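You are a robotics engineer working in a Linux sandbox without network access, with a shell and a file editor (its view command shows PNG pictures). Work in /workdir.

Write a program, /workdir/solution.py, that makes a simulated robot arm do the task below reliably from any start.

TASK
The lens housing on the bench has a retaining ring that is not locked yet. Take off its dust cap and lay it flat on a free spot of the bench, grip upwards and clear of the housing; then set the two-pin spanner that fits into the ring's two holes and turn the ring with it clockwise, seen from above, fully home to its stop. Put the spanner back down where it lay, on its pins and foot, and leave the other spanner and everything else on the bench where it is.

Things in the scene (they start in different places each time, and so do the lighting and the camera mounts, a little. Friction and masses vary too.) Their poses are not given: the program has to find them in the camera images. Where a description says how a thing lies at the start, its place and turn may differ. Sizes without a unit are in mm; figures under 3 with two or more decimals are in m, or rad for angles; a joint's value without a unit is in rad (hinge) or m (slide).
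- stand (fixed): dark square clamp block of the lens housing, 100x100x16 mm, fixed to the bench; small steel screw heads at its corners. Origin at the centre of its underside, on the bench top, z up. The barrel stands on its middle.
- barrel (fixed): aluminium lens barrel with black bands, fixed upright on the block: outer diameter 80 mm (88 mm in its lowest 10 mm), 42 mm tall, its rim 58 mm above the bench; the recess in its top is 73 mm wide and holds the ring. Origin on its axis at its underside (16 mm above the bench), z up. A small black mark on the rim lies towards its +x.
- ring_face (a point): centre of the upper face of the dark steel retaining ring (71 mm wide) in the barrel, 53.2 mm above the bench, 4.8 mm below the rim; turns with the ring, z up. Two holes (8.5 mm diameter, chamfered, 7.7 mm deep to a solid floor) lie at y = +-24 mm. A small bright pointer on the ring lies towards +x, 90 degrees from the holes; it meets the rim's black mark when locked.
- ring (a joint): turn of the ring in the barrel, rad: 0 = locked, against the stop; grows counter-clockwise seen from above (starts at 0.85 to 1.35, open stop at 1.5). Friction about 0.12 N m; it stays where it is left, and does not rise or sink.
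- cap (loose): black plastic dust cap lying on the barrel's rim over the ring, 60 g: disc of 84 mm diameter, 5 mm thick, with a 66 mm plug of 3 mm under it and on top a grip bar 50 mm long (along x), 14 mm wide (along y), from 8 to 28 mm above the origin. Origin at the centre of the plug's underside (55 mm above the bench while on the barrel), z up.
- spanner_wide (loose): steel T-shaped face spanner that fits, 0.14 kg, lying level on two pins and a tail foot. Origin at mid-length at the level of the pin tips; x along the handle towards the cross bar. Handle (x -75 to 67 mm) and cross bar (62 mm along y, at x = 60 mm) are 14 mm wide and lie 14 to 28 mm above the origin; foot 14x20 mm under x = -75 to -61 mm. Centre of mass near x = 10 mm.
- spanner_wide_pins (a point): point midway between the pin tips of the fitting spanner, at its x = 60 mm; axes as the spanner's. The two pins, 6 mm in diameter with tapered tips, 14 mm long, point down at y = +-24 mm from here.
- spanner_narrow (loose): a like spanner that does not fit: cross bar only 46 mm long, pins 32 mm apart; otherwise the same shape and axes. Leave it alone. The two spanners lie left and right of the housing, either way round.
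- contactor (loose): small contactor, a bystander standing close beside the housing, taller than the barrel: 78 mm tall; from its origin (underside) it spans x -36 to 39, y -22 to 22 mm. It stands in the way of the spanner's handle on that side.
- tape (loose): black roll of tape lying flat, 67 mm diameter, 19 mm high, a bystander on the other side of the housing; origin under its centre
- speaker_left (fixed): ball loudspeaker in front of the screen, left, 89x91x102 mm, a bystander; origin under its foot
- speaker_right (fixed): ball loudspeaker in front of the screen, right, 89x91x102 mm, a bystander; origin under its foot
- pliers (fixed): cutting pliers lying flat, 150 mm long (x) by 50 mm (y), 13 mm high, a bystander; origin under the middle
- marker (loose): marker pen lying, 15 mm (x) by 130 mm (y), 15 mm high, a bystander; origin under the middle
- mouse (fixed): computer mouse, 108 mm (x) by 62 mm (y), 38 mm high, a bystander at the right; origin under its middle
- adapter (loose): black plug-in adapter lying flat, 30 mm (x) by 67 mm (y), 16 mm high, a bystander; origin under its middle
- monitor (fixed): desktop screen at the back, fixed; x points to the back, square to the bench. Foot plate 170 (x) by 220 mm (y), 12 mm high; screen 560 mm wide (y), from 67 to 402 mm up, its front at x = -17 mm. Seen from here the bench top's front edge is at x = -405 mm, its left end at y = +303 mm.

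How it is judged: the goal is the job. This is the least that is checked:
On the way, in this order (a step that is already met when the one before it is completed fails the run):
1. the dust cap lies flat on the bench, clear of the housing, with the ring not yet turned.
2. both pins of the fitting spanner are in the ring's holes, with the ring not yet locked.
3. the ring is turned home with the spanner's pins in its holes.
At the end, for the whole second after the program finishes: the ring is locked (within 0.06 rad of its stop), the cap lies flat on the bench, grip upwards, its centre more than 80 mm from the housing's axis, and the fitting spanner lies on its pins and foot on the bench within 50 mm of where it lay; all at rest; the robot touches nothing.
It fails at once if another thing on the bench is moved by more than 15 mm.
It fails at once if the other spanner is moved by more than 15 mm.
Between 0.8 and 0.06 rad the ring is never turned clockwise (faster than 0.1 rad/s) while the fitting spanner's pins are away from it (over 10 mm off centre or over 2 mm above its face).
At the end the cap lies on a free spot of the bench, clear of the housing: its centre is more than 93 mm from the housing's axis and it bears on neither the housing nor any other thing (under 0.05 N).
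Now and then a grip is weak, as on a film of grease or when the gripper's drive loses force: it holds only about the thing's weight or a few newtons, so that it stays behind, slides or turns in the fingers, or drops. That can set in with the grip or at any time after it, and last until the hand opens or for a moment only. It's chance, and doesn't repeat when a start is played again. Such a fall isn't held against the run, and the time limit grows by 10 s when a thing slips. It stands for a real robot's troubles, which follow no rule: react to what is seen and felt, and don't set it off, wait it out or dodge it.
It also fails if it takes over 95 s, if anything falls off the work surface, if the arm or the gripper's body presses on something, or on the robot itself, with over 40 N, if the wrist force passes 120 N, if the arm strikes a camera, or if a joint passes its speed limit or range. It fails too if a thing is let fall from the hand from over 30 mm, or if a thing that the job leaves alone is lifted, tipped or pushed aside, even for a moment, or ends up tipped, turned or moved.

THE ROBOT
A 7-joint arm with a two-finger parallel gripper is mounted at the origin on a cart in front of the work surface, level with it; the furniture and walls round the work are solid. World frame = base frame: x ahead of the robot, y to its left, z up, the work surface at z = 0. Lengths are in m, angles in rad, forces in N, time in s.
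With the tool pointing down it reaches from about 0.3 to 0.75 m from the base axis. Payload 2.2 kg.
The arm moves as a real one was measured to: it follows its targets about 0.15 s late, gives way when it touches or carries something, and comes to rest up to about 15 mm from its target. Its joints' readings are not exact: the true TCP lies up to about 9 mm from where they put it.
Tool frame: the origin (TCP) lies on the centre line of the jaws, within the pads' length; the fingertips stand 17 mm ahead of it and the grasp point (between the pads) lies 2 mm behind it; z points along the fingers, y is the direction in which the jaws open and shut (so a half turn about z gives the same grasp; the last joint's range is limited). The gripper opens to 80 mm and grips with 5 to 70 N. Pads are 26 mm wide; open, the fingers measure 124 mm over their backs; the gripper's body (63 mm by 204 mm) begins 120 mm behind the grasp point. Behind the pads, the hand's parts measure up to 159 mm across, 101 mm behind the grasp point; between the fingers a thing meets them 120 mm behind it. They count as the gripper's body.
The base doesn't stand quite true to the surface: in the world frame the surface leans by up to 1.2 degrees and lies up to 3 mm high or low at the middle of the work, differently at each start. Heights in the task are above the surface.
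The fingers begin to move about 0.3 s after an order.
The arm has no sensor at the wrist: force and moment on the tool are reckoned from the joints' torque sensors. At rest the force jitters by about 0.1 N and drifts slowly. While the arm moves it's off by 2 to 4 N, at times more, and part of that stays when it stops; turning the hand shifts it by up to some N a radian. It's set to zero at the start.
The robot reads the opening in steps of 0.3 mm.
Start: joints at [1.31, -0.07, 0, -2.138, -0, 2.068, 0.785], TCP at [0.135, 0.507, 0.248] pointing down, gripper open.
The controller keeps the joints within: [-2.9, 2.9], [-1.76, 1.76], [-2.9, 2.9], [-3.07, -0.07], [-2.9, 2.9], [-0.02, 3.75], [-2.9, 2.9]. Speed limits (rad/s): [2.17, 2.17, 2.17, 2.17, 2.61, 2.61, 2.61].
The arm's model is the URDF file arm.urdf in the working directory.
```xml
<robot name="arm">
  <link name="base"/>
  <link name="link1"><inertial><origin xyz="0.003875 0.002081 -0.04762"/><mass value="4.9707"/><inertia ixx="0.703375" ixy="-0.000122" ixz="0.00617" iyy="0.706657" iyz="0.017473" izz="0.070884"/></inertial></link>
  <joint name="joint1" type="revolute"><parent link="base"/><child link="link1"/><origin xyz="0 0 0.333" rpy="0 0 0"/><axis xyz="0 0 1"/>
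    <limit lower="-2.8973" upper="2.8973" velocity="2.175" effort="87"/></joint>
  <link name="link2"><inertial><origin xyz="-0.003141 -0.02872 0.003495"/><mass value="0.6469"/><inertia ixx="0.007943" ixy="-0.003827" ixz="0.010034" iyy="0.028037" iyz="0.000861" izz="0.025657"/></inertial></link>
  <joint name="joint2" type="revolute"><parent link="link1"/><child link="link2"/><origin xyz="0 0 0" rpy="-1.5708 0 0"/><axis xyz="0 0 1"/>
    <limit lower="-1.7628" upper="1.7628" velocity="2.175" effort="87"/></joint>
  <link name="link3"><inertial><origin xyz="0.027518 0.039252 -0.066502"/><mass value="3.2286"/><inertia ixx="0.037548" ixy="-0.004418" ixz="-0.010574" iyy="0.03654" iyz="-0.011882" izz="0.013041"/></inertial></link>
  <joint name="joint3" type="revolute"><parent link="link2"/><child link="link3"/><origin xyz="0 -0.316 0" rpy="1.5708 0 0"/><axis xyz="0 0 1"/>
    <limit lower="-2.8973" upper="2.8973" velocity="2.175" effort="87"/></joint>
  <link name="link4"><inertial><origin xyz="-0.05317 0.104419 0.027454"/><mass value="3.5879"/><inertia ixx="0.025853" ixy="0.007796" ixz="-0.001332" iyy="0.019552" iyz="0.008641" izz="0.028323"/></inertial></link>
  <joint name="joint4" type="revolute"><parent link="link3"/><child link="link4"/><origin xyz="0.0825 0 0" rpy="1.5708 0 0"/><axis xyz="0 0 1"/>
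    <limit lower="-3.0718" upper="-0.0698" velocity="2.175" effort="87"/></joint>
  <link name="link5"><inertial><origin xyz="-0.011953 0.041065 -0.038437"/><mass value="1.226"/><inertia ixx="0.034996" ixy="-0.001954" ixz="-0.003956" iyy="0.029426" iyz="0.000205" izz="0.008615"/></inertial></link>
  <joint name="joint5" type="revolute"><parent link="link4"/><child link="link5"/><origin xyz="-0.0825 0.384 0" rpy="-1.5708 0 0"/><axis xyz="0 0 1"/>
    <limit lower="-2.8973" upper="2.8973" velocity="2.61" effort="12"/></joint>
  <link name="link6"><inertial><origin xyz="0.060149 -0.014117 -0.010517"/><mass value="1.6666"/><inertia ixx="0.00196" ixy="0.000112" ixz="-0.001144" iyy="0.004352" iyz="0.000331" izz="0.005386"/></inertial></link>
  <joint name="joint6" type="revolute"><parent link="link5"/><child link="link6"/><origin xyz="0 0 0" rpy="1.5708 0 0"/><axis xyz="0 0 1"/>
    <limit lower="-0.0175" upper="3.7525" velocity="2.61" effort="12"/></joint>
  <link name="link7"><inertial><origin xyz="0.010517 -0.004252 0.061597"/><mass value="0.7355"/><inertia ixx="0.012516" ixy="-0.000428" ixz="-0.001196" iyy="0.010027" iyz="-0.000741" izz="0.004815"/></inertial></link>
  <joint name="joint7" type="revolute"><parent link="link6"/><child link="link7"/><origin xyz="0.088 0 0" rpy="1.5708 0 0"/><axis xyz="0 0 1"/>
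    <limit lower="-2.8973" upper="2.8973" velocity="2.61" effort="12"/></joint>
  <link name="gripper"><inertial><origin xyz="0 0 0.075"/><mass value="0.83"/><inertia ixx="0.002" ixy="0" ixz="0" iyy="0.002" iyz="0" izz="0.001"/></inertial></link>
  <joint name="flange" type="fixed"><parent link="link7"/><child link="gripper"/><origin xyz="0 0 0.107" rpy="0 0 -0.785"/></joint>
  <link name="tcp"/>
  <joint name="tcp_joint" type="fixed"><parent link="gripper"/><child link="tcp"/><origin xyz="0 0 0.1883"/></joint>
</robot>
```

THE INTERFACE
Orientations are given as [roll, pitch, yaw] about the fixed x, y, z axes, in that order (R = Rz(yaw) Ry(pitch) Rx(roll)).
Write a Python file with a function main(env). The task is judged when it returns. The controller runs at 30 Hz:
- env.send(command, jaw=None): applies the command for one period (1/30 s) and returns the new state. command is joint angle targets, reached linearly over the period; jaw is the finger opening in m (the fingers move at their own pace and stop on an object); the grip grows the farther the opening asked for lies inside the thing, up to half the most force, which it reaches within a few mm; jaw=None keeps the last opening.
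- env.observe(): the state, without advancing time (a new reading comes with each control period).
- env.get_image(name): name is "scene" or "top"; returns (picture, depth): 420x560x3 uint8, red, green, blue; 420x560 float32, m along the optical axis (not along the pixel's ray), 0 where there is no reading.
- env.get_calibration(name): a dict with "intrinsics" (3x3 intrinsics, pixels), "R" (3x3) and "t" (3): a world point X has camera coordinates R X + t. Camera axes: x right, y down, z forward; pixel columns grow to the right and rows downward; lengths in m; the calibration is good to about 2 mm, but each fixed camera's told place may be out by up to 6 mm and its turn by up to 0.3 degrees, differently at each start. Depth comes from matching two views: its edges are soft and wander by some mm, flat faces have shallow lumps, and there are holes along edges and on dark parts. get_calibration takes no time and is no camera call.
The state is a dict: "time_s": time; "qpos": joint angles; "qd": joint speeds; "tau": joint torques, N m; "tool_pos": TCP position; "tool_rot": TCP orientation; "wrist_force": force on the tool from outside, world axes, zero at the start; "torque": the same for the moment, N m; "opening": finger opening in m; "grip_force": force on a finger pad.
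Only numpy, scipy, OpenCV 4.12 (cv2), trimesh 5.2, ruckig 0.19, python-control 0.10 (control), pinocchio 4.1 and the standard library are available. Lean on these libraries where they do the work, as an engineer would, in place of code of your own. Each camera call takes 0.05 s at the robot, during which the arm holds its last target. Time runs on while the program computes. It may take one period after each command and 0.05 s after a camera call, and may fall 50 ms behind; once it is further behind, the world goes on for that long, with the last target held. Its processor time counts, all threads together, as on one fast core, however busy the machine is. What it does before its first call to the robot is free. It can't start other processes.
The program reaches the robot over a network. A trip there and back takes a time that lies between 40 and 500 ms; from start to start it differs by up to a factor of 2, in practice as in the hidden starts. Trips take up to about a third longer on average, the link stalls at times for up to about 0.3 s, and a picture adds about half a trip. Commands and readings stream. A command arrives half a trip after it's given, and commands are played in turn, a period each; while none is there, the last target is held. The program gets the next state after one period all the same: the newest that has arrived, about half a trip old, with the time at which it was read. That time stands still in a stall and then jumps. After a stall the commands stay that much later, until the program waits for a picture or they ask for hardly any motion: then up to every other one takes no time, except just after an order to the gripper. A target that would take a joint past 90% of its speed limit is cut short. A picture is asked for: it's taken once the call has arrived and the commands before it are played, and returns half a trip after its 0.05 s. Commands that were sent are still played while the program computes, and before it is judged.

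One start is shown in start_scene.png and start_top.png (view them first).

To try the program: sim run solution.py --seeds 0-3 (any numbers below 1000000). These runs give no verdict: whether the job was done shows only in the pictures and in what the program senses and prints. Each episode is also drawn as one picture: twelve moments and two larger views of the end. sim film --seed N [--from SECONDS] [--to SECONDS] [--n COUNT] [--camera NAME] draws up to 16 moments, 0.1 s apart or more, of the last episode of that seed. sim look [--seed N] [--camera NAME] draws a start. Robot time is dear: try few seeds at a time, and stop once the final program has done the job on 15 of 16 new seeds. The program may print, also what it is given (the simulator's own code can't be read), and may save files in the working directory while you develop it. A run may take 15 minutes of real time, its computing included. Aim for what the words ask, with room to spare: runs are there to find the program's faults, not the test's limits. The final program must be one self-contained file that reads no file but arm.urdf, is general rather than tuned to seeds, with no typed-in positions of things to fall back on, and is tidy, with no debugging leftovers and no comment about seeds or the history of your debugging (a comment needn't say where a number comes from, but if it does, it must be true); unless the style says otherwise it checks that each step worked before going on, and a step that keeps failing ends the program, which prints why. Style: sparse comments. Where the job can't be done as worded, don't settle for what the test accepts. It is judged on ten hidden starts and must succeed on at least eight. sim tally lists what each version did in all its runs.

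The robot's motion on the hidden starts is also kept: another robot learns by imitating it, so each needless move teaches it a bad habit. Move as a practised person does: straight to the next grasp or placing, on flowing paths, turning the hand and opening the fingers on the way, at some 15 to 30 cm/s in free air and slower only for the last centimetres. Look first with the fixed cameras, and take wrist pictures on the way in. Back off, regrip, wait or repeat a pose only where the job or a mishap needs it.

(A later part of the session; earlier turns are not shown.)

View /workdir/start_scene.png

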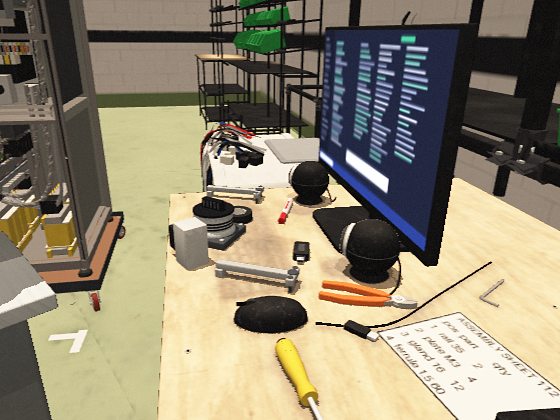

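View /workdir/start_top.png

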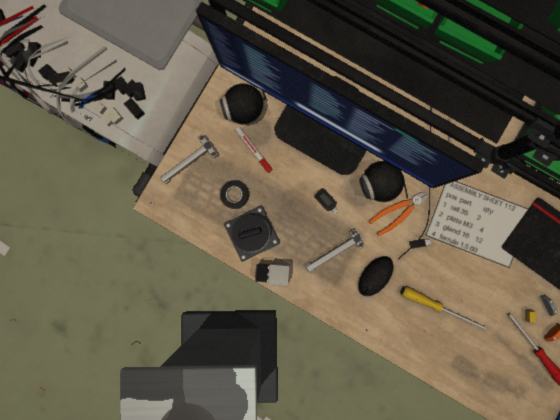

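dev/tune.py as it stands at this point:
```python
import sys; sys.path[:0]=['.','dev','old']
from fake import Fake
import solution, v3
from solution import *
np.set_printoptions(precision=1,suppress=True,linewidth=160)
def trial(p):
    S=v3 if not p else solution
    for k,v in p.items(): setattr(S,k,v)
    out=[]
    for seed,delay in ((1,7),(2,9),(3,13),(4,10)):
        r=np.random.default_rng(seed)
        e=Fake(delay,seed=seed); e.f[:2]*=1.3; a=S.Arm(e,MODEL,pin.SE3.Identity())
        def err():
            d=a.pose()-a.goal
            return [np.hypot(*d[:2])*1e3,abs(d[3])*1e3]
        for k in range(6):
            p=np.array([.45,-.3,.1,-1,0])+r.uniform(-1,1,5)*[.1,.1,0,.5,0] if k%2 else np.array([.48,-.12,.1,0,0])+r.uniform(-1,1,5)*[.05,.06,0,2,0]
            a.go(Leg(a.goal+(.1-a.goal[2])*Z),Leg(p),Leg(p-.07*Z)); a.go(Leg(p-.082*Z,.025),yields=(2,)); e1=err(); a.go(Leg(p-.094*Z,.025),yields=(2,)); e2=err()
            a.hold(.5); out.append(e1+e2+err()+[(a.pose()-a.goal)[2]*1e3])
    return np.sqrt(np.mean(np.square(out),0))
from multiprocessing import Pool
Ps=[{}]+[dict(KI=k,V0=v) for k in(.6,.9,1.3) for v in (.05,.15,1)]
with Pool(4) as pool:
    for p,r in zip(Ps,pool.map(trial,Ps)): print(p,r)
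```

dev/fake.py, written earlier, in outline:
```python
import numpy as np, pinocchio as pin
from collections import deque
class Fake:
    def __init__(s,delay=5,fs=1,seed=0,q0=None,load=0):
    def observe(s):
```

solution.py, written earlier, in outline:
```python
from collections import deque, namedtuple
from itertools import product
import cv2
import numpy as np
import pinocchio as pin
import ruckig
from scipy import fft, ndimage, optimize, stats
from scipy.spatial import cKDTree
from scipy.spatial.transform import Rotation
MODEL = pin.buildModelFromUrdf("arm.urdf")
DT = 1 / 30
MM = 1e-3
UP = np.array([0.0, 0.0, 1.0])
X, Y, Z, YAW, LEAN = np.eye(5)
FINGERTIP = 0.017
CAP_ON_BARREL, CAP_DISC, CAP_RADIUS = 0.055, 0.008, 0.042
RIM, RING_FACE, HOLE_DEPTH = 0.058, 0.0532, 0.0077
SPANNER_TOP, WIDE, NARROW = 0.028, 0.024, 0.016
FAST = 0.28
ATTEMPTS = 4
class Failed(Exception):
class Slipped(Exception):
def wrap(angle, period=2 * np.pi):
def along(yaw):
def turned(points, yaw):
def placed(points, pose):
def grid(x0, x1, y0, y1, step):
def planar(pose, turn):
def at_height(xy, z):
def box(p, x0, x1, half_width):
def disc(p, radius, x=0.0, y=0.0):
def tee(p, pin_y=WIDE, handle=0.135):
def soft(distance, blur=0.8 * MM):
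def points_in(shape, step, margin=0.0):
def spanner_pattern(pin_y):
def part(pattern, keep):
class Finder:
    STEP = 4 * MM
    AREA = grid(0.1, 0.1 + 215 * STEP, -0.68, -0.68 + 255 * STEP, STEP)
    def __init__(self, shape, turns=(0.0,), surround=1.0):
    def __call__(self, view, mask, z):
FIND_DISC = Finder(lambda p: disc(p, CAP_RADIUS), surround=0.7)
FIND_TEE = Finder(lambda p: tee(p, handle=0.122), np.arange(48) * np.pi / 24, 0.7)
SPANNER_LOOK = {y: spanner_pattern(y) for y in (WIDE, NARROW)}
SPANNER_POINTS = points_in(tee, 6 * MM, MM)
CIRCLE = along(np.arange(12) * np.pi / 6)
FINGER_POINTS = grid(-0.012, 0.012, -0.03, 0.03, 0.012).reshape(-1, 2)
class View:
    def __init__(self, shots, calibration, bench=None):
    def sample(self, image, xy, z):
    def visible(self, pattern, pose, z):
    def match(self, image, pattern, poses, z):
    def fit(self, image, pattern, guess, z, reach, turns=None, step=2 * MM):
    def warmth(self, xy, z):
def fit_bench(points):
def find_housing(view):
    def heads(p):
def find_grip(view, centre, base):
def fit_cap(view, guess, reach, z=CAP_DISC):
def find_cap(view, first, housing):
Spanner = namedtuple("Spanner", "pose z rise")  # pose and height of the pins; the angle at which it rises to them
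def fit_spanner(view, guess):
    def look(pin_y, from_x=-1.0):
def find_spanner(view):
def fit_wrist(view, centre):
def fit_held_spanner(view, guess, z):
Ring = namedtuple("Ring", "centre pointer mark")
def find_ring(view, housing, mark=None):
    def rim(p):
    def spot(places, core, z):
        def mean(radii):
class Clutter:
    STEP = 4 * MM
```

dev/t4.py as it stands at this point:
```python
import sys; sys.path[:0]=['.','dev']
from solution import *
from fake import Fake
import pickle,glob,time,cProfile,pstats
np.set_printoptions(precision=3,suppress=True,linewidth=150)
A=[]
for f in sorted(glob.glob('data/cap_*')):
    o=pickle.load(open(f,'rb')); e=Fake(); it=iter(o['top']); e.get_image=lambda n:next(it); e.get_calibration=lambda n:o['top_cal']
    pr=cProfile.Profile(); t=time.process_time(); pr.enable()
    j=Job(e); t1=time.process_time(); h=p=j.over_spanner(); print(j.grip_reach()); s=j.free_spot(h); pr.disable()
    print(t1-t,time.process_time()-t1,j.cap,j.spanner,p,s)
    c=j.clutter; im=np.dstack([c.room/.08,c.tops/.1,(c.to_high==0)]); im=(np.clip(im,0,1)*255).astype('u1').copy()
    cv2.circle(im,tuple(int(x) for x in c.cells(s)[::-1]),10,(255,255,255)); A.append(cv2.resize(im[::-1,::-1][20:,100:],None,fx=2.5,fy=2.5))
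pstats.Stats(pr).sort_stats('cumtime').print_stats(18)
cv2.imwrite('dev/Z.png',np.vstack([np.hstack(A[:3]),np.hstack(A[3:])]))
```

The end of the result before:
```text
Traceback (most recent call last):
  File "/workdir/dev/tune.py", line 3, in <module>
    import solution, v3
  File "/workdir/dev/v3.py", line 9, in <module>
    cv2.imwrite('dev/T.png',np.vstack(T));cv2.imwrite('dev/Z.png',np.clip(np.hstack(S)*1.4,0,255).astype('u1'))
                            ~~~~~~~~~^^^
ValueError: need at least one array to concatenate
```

```bash
cd /workdir; rm dev/v3.py; OMP_NUM_THREADS=1 python dev/tune.py
```

```text
{} [1.8 4.  1.4 3.5 1.3 2.8 0.9]
{'KI': 0.6, 'V0': 0.05} [1.1 2.2 0.6 1.4 0.7 1.3 0.6]
{'KI': 0.6, 'V0': 0.15} [1.4 3.7 0.7 3.1 0.6 2.9 0.7]
{'KI': 0.6, 'V0': 1} [1.8 6.4 0.9 4.7 0.6 3.6 1.1]
{'KI': 0.9, 'V0': 0.05} [1.  2.2 0.6 1.7 0.8 1.5 0.5]
{'KI': 0.9, 'V0': 0.15} [1.4 5.8 0.6 3.7 0.8 2.2 0.8]
{'KI': 0.9, 'V0': 1} [1.9 8.5 0.8 5.  0.8 2.9 1.2]
{'KI': 1.3, 'V0': 0.05} [1.  3.5 0.8 2.7 0.9 1.9 0.5]
{'KI': 1.3, 'V0': 0.15} [1.3 7.7 0.9 3.6 1.1 2.3 1. ]
{'KI': 1.3, 'V0': 1} [1.9 9.2 1.  4.2 1.1 2.9 1.5]
```

```bash
cd /workdir; sed -i 's/KI \* DT/0.8 * DT/; s/ \/ DT \/ V0)/ \/ DT \/ 0.06)/' solution.py; cat > dev/t4.py <<'E'
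import sys; sys.path[:0]=['.','dev']
import solution as S
from solution import *
from fake import Fake
import pickle,glob,time,io,contextlib
np.set_printoptions(precision=2,suppress=True,linewidth=150)
names=dict(l.split()[::-1] for l in open('dev/capmap'))
def one(f):
    o=pickle.load(open(f,'rb')); e=Fake(); it=iter(o['top']); e.get_image=lambda n:next(it); e.get_calibration=lambda n:o['top_cal']
    b=io.StringIO(); txt=''; im=None
    with contextlib.redirect_stdout(b):
      try:
        j=Job(e); v=j.first; a=j.arm; g0=a.goal.copy()
        thin = cv2.morphologyEx(v.height, cv2.MORPH_TOPHAT, cv2.getStructuringElement(cv2.MORPH_ELLIPSE, (15, 15)))
        C=[fit_spanner(v,g) for g,_ in FIND_TEE(v, np.clip((thin - 0.006) / 0.012, 0, 1) * (v.covered < 0.5), SPANNER_TOP)[:5]]
        txt='grip %.2f '%find_grip(v,j.housing,.055)[1]+' '.join('%.2f%s'%(c[1],'W' if c[2] else 'n') for c in C)+' eased %s'%((j.home-j.lay)[:2]*1e3)
        other=max((c for c in C if not c[2]),key=lambda c:c[1])[0]
        im=np.ascontiguousarray(np.clip(v.sample(v.colour,grid(.25,.85,-.55,.15,.002)[::-1,::-1],.01)[...,::-1]*1.2,0,255).astype('u1'))
        px=lambda p:(int((.15-p[1])/.002),int((.85-p[0])/.002))
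        for k,sp in enumerate((j.spanner,other)):
            j.spanner=sp; j.lay=sp.pose; j.home=j.eased_home(); a.tip=FINGERTIP*UP; a.goal=g0; a.q=e.q.copy()
            h=j.over_spanner(); spot=j.free_spot(h); gaps=[]
            def go(legs):
                m=1
                for i,p in enumerate(flowing(a.goal,legs)):
                    a.q=a.ik(p,a.q); a.goal=p
                    if i%3==0: m=min(m,j.gap(a.q)); assert np.all(a.q>a.LOWER)&np.all(a.q<a.UPPER),a.q
                gaps.append(m)
            y=j.cap[2]+np.pi*np.round((h[3]*.77+.3-j.cap[2])/np.pi); y=y-np.pi if y>3.1 else y+np.pi if y<-2.1 else y
            go(j.route(np.r_[j.cap[:2],.07,y,0])); go(j.route(np.r_[spot,.01,h[3],0],CAP_RADIUS*CIRCLE))
            vp=j.viewpoint(h,np.vstack([j.ring_points(), at_height(spot + 0.04 * CIRCLE, CAP_DISC)])); go(j.route(vp)[:2])
            around = np.arange(0, 2 * np.pi, 0.1); bl=around[np.argmin(j.clutter.to_high[j.clutter.cells(j.housing + 0.075 * along(around))])]
            p=j.plan_turn(bl+.7,1.2); a.refer(tip=p.tip); go(j.route(p.pick)); go(j.route(p.seat,SPANNER_POINTS,p.flip)); go([Leg(p.seat-1.4*YAW)]); go(j.route(j.home_pose(p),SPANNER_POINTS,p.flip))
            a.refer(tip=FINGERTIP*UP); vq=j.viewpoint(a.goal+.05*Z,np.vstack([j.ring_points(), at_height(placed(SPANNER_POINTS[::3], j.home), SPANNER_TOP)])); d=np.linalg.norm((vq-a.goal)[:2]); go(j.route(vq)[:2])
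            txt+=' | gap %3.0f@%d room %2.0f aside %3.0f %3.0f'%(min(gaps)*1e3,np.argmin(gaps),j.clutter.room[j.clutter.cells(spot)]*1e3-42,np.linalg.norm((vp-h)[:2])*1e3,d*1e3)
            cv2.circle(im,px(spot),21,(0,255,0) if k==0 else (255,0,0)); cv2.circle(im,px(sp.pose),4,(0,255,0) if k==0 else (255,0,0),-1)
      except Exception as x: txt+=' EXC '+repr(x)
    if im is None: im=np.zeros((301,351,3),'u1')
    cv2.putText(im,names.get(f,''),(5,290),0,.7,(255,255,255),2)
    return names.get(f,'-')+' '+txt,im
from multiprocessing import Pool
with Pool(4) as p: R=p.map(one,sorted(glob.glob('data/cap_*')))
for r in R: print(r[0])
cv2.imwrite('dev/Z.png',np.vstack([np.hstack([r[1] for r in R[k:k+6]]) for k in range(0,36,6)]))
E
OMP_NUM_THREADS=1 python dev/t4.py
```

View /workdir/dev/Z.png

```text
- grip 0.75 0.91W 0.78n 0.75n 0.17n 0.79n eased [0. 0.] | gap 1000@0 room 31 aside  42 124 | gap 1000@0 room 31 aside   0 127
- grip 0.79 0.89W 0.72n 0.73n 0.79n 0.35W eased [-1.45 -1.38] | gap  93@1 room 30 aside  95  85 | gap  89@1 room 29 aside  95 150
- grip 0.79 0.81W 0.71n 0.31W 0.21W 0.75n eased [1.96 5.31] | gap 101@1 room 30 aside   0 120 | gap 101@2 room 30 aside   0  95
- grip 0.86 0.85W 0.72n 0.50n 0.38n 0.78n eased [1.8  6.98] | gap 100@1 room 31 aside   0 120 | gap  94@1 room 30 aside   0 124
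- grip 0.83 0.88W 0.80n 0.32n 0.78W 0.72n eased [0. 0.] | gap  40@2 room 29 aside   0  90 | gap 114@6 room 30 aside  42 120
- grip 0.87 0.90W 0.77n 0.17n 0.74n 0.72n eased [0. 0.] | gap 1000@0 room 21 aside  30  90 | gap 125@1 room 28 aside  30  95
102: grip 0.74 0.89W 0.79n 0.38n 0.77n 0.28n eased [0. 0.] | gap  46@5 room 30 aside   0  90 | gap  46@5 room 30 aside   0  60
101: grip 0.79 0.90W 0.78n 0.18n 0.77W 0.76n eased [0. 0.] | gap 110@6 room 30 aside   0 120 | gap 118@6 room 30 aside  67  85
103: grip 0.83 0.88W 0.79n 0.30W 0.74n 0.78n eased [0. 0.] | gap  87@1 room 31 aside   0  85 | gap 100@2 room 30 aside   0 108
100: grip 0.85 0.90W 0.79n 0.76W 0.30W 0.79n eased [0. 0.] | gap  76@1 room 30 aside   0  85 | gap  59@2 room 30 aside   0 120
104: grip 0.87 0.84W 0.73n 0.63n 0.35W 0.72n eased [0. 0.] | gap 1000@0 room 30 aside   0  85 | gap 128@7 room 32 aside 162 134
105: grip 0.85 0.88W 0.74n 0.37n 0.70n 0.78n eased [0. 0.] | gap  94@1 room 30 aside  30 134 | gap  94@1 room 30 aside  30 134
107: grip 0.82 0.92W 0.76n 0.81n 0.76n 0.34W eased [0. 0.] | gap 112@1 room 31 aside   0 108 | gap 112@1 room 31 aside   0 150
106: grip 0.57 0.86W 0.79n 0.19n 0.69n 0.79n eased [0. 0.] | gap 1000@0 room 28 aside   0  85 | gap 112@2 room 28 aside  85 124
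108: grip 0.80 0.90W 0.76n 0.20n 0.77n 0.77n eased [0. 0.] | gap  81@6 room 31 aside   0  85 | gap 111@1 room 31 aside   0 124
109: grip 0.87 0.78n 0.89W 0.30W 0.80n 0.78n eased [0.84 7.16] | gap 1000@0 room 23 aside  67  90 | gap 1000@0 room 22 aside  60 150
110: grip 0.71 0.82W 0.75n 0.32n 0.79n 0.65n eased [0. 0.] | gap 102@2 room 26 aside   0  85 | gap 1000@0 room 28 aside  67 127
111: grip 0.58 0.77W 0.68n 0.13W 0.71W 0.79n eased [0. 0.] | gap  98@1 room 32 aside   0  85 | gap  91@1 room 31 aside   0 124
112: grip 0.65 0.87W 0.78n 0.78n 0.27W 0.76n eased [-0.34  6.32] | gap  83@1 room 30 aside   0  90 | gap  85@2 room 31 aside  30 124
113: grip 0.84 0.90W 0.78n 0.75W 0.39n 0.30n eased [-2.48 -5.09] | gap  77@1 room 30 aside   0 120 | gap  69@1 room 32 aside   0  95
114: grip 0.84 0.92W 0.76n 0.30W 0.76W 0.21n eased [0. 0.] | gap  85@1 room 31 aside   0  90 | gap  85@1 room 31 aside   0 127
115: grip 0.56 0.88W 0.73n 0.80n 0.40n 0.67n eased [0. 0.] | gap  68@2 room 19 aside  60 124 | gap  72@2 room 18 aside  67 134
116: grip 0.82 0.87W 0.79n 0.33W 0.77n 0.78n eased [0. 0.] | gap  73@1 room 30 aside   0 108 | gap  65@2 room 31 aside   0  90
117: grip 0.68 0.90W 0.75n 0.32W 0.70n 0.75n eased [0. 0.] | gap  66@1 room 21 aside   0 108 | gap 127@7 room 26 aside  42  85
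118: grip 0.79 0.87W 0.78n 0.31W 0.77W 0.64W eased [0. 0.] | gap  48@1 room 30 aside   0  90 | gap  93@1 room 30 aside   0 124
119: grip 0.81 0.92W 0.81n 0.82n 0.34W 0.80n eased [0. 0.] | gap  76@1 room 30 aside   0  85 | gap  75@1 room 30 aside   0  85
120: grip 0.86 0.90W 0.80n 0.33W 0.79n 0.78n eased [0. 0.] | gap  58@2 room 21 aside   0  90 | gap  59@1 room 21 aside   0 108
121: grip 0.74 0.88W 0.69n 0.66n 0.76n 0.30W eased [0. 0.] | gap  84@1 room 31 aside   0 108 | gap  84@1 room 31 aside   0 124
122: grip 0.80 0.87W 0.81n 0.30n 0.72n 0.48n eased [0. 0.] | gap  69@6 room 19 aside  60  85 | gap  53@6 room 30 aside 150 108
123: grip 0.66 0.90W 0.77n 0.32W 0.77n 0.60n eased [0. 0.] | gap  63@2 room 29 aside   0 120 | gap  63@2 room 29 aside   0  90
124: grip 0.82 0.87W 0.78n 0.70n 0.34W 0.27W eased [-5.73 -1.76] | gap  69@2 room 31 aside   0 120 | gap  71@1 room 32 aside   0  90
125: grip 0.83 0.91W 0.80n 0.78n 0.34W 0.79n eased [0. 0.] | gap 1000@0 room 33 aside   0 108 | gap  73@1 room 30 aside   0  85
126: grip 0.83 0.88W 0.74n 0.31W 0.73W 0.80n eased [3.2 2.4] | gap 128@4 room 30 aside 108  85 | gap 1000@0 room 30 aside   0 108
127: grip 0.82 0.90W 0.81n 0.31W 0.81n 0.30n eased [0. 0.] | gap  97@1 room 30 aside   0  95 | gap 102@1 room 30 aside  30 124
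128: grip 0.84 0.90W 0.74n 0.26W 0.33n 0.74n eased [0. 0.] | gap 129@5 room 24 aside   0 108 | gap 103@6 room 24 aside  67  85
129: grip 0.79 0.88W 0.76n 0.39n 0.77n 0.72W eased [0. 0.] | gap  68@1 room 30 aside  60 124 | gap  68@1 room 30 aside  67 134
```

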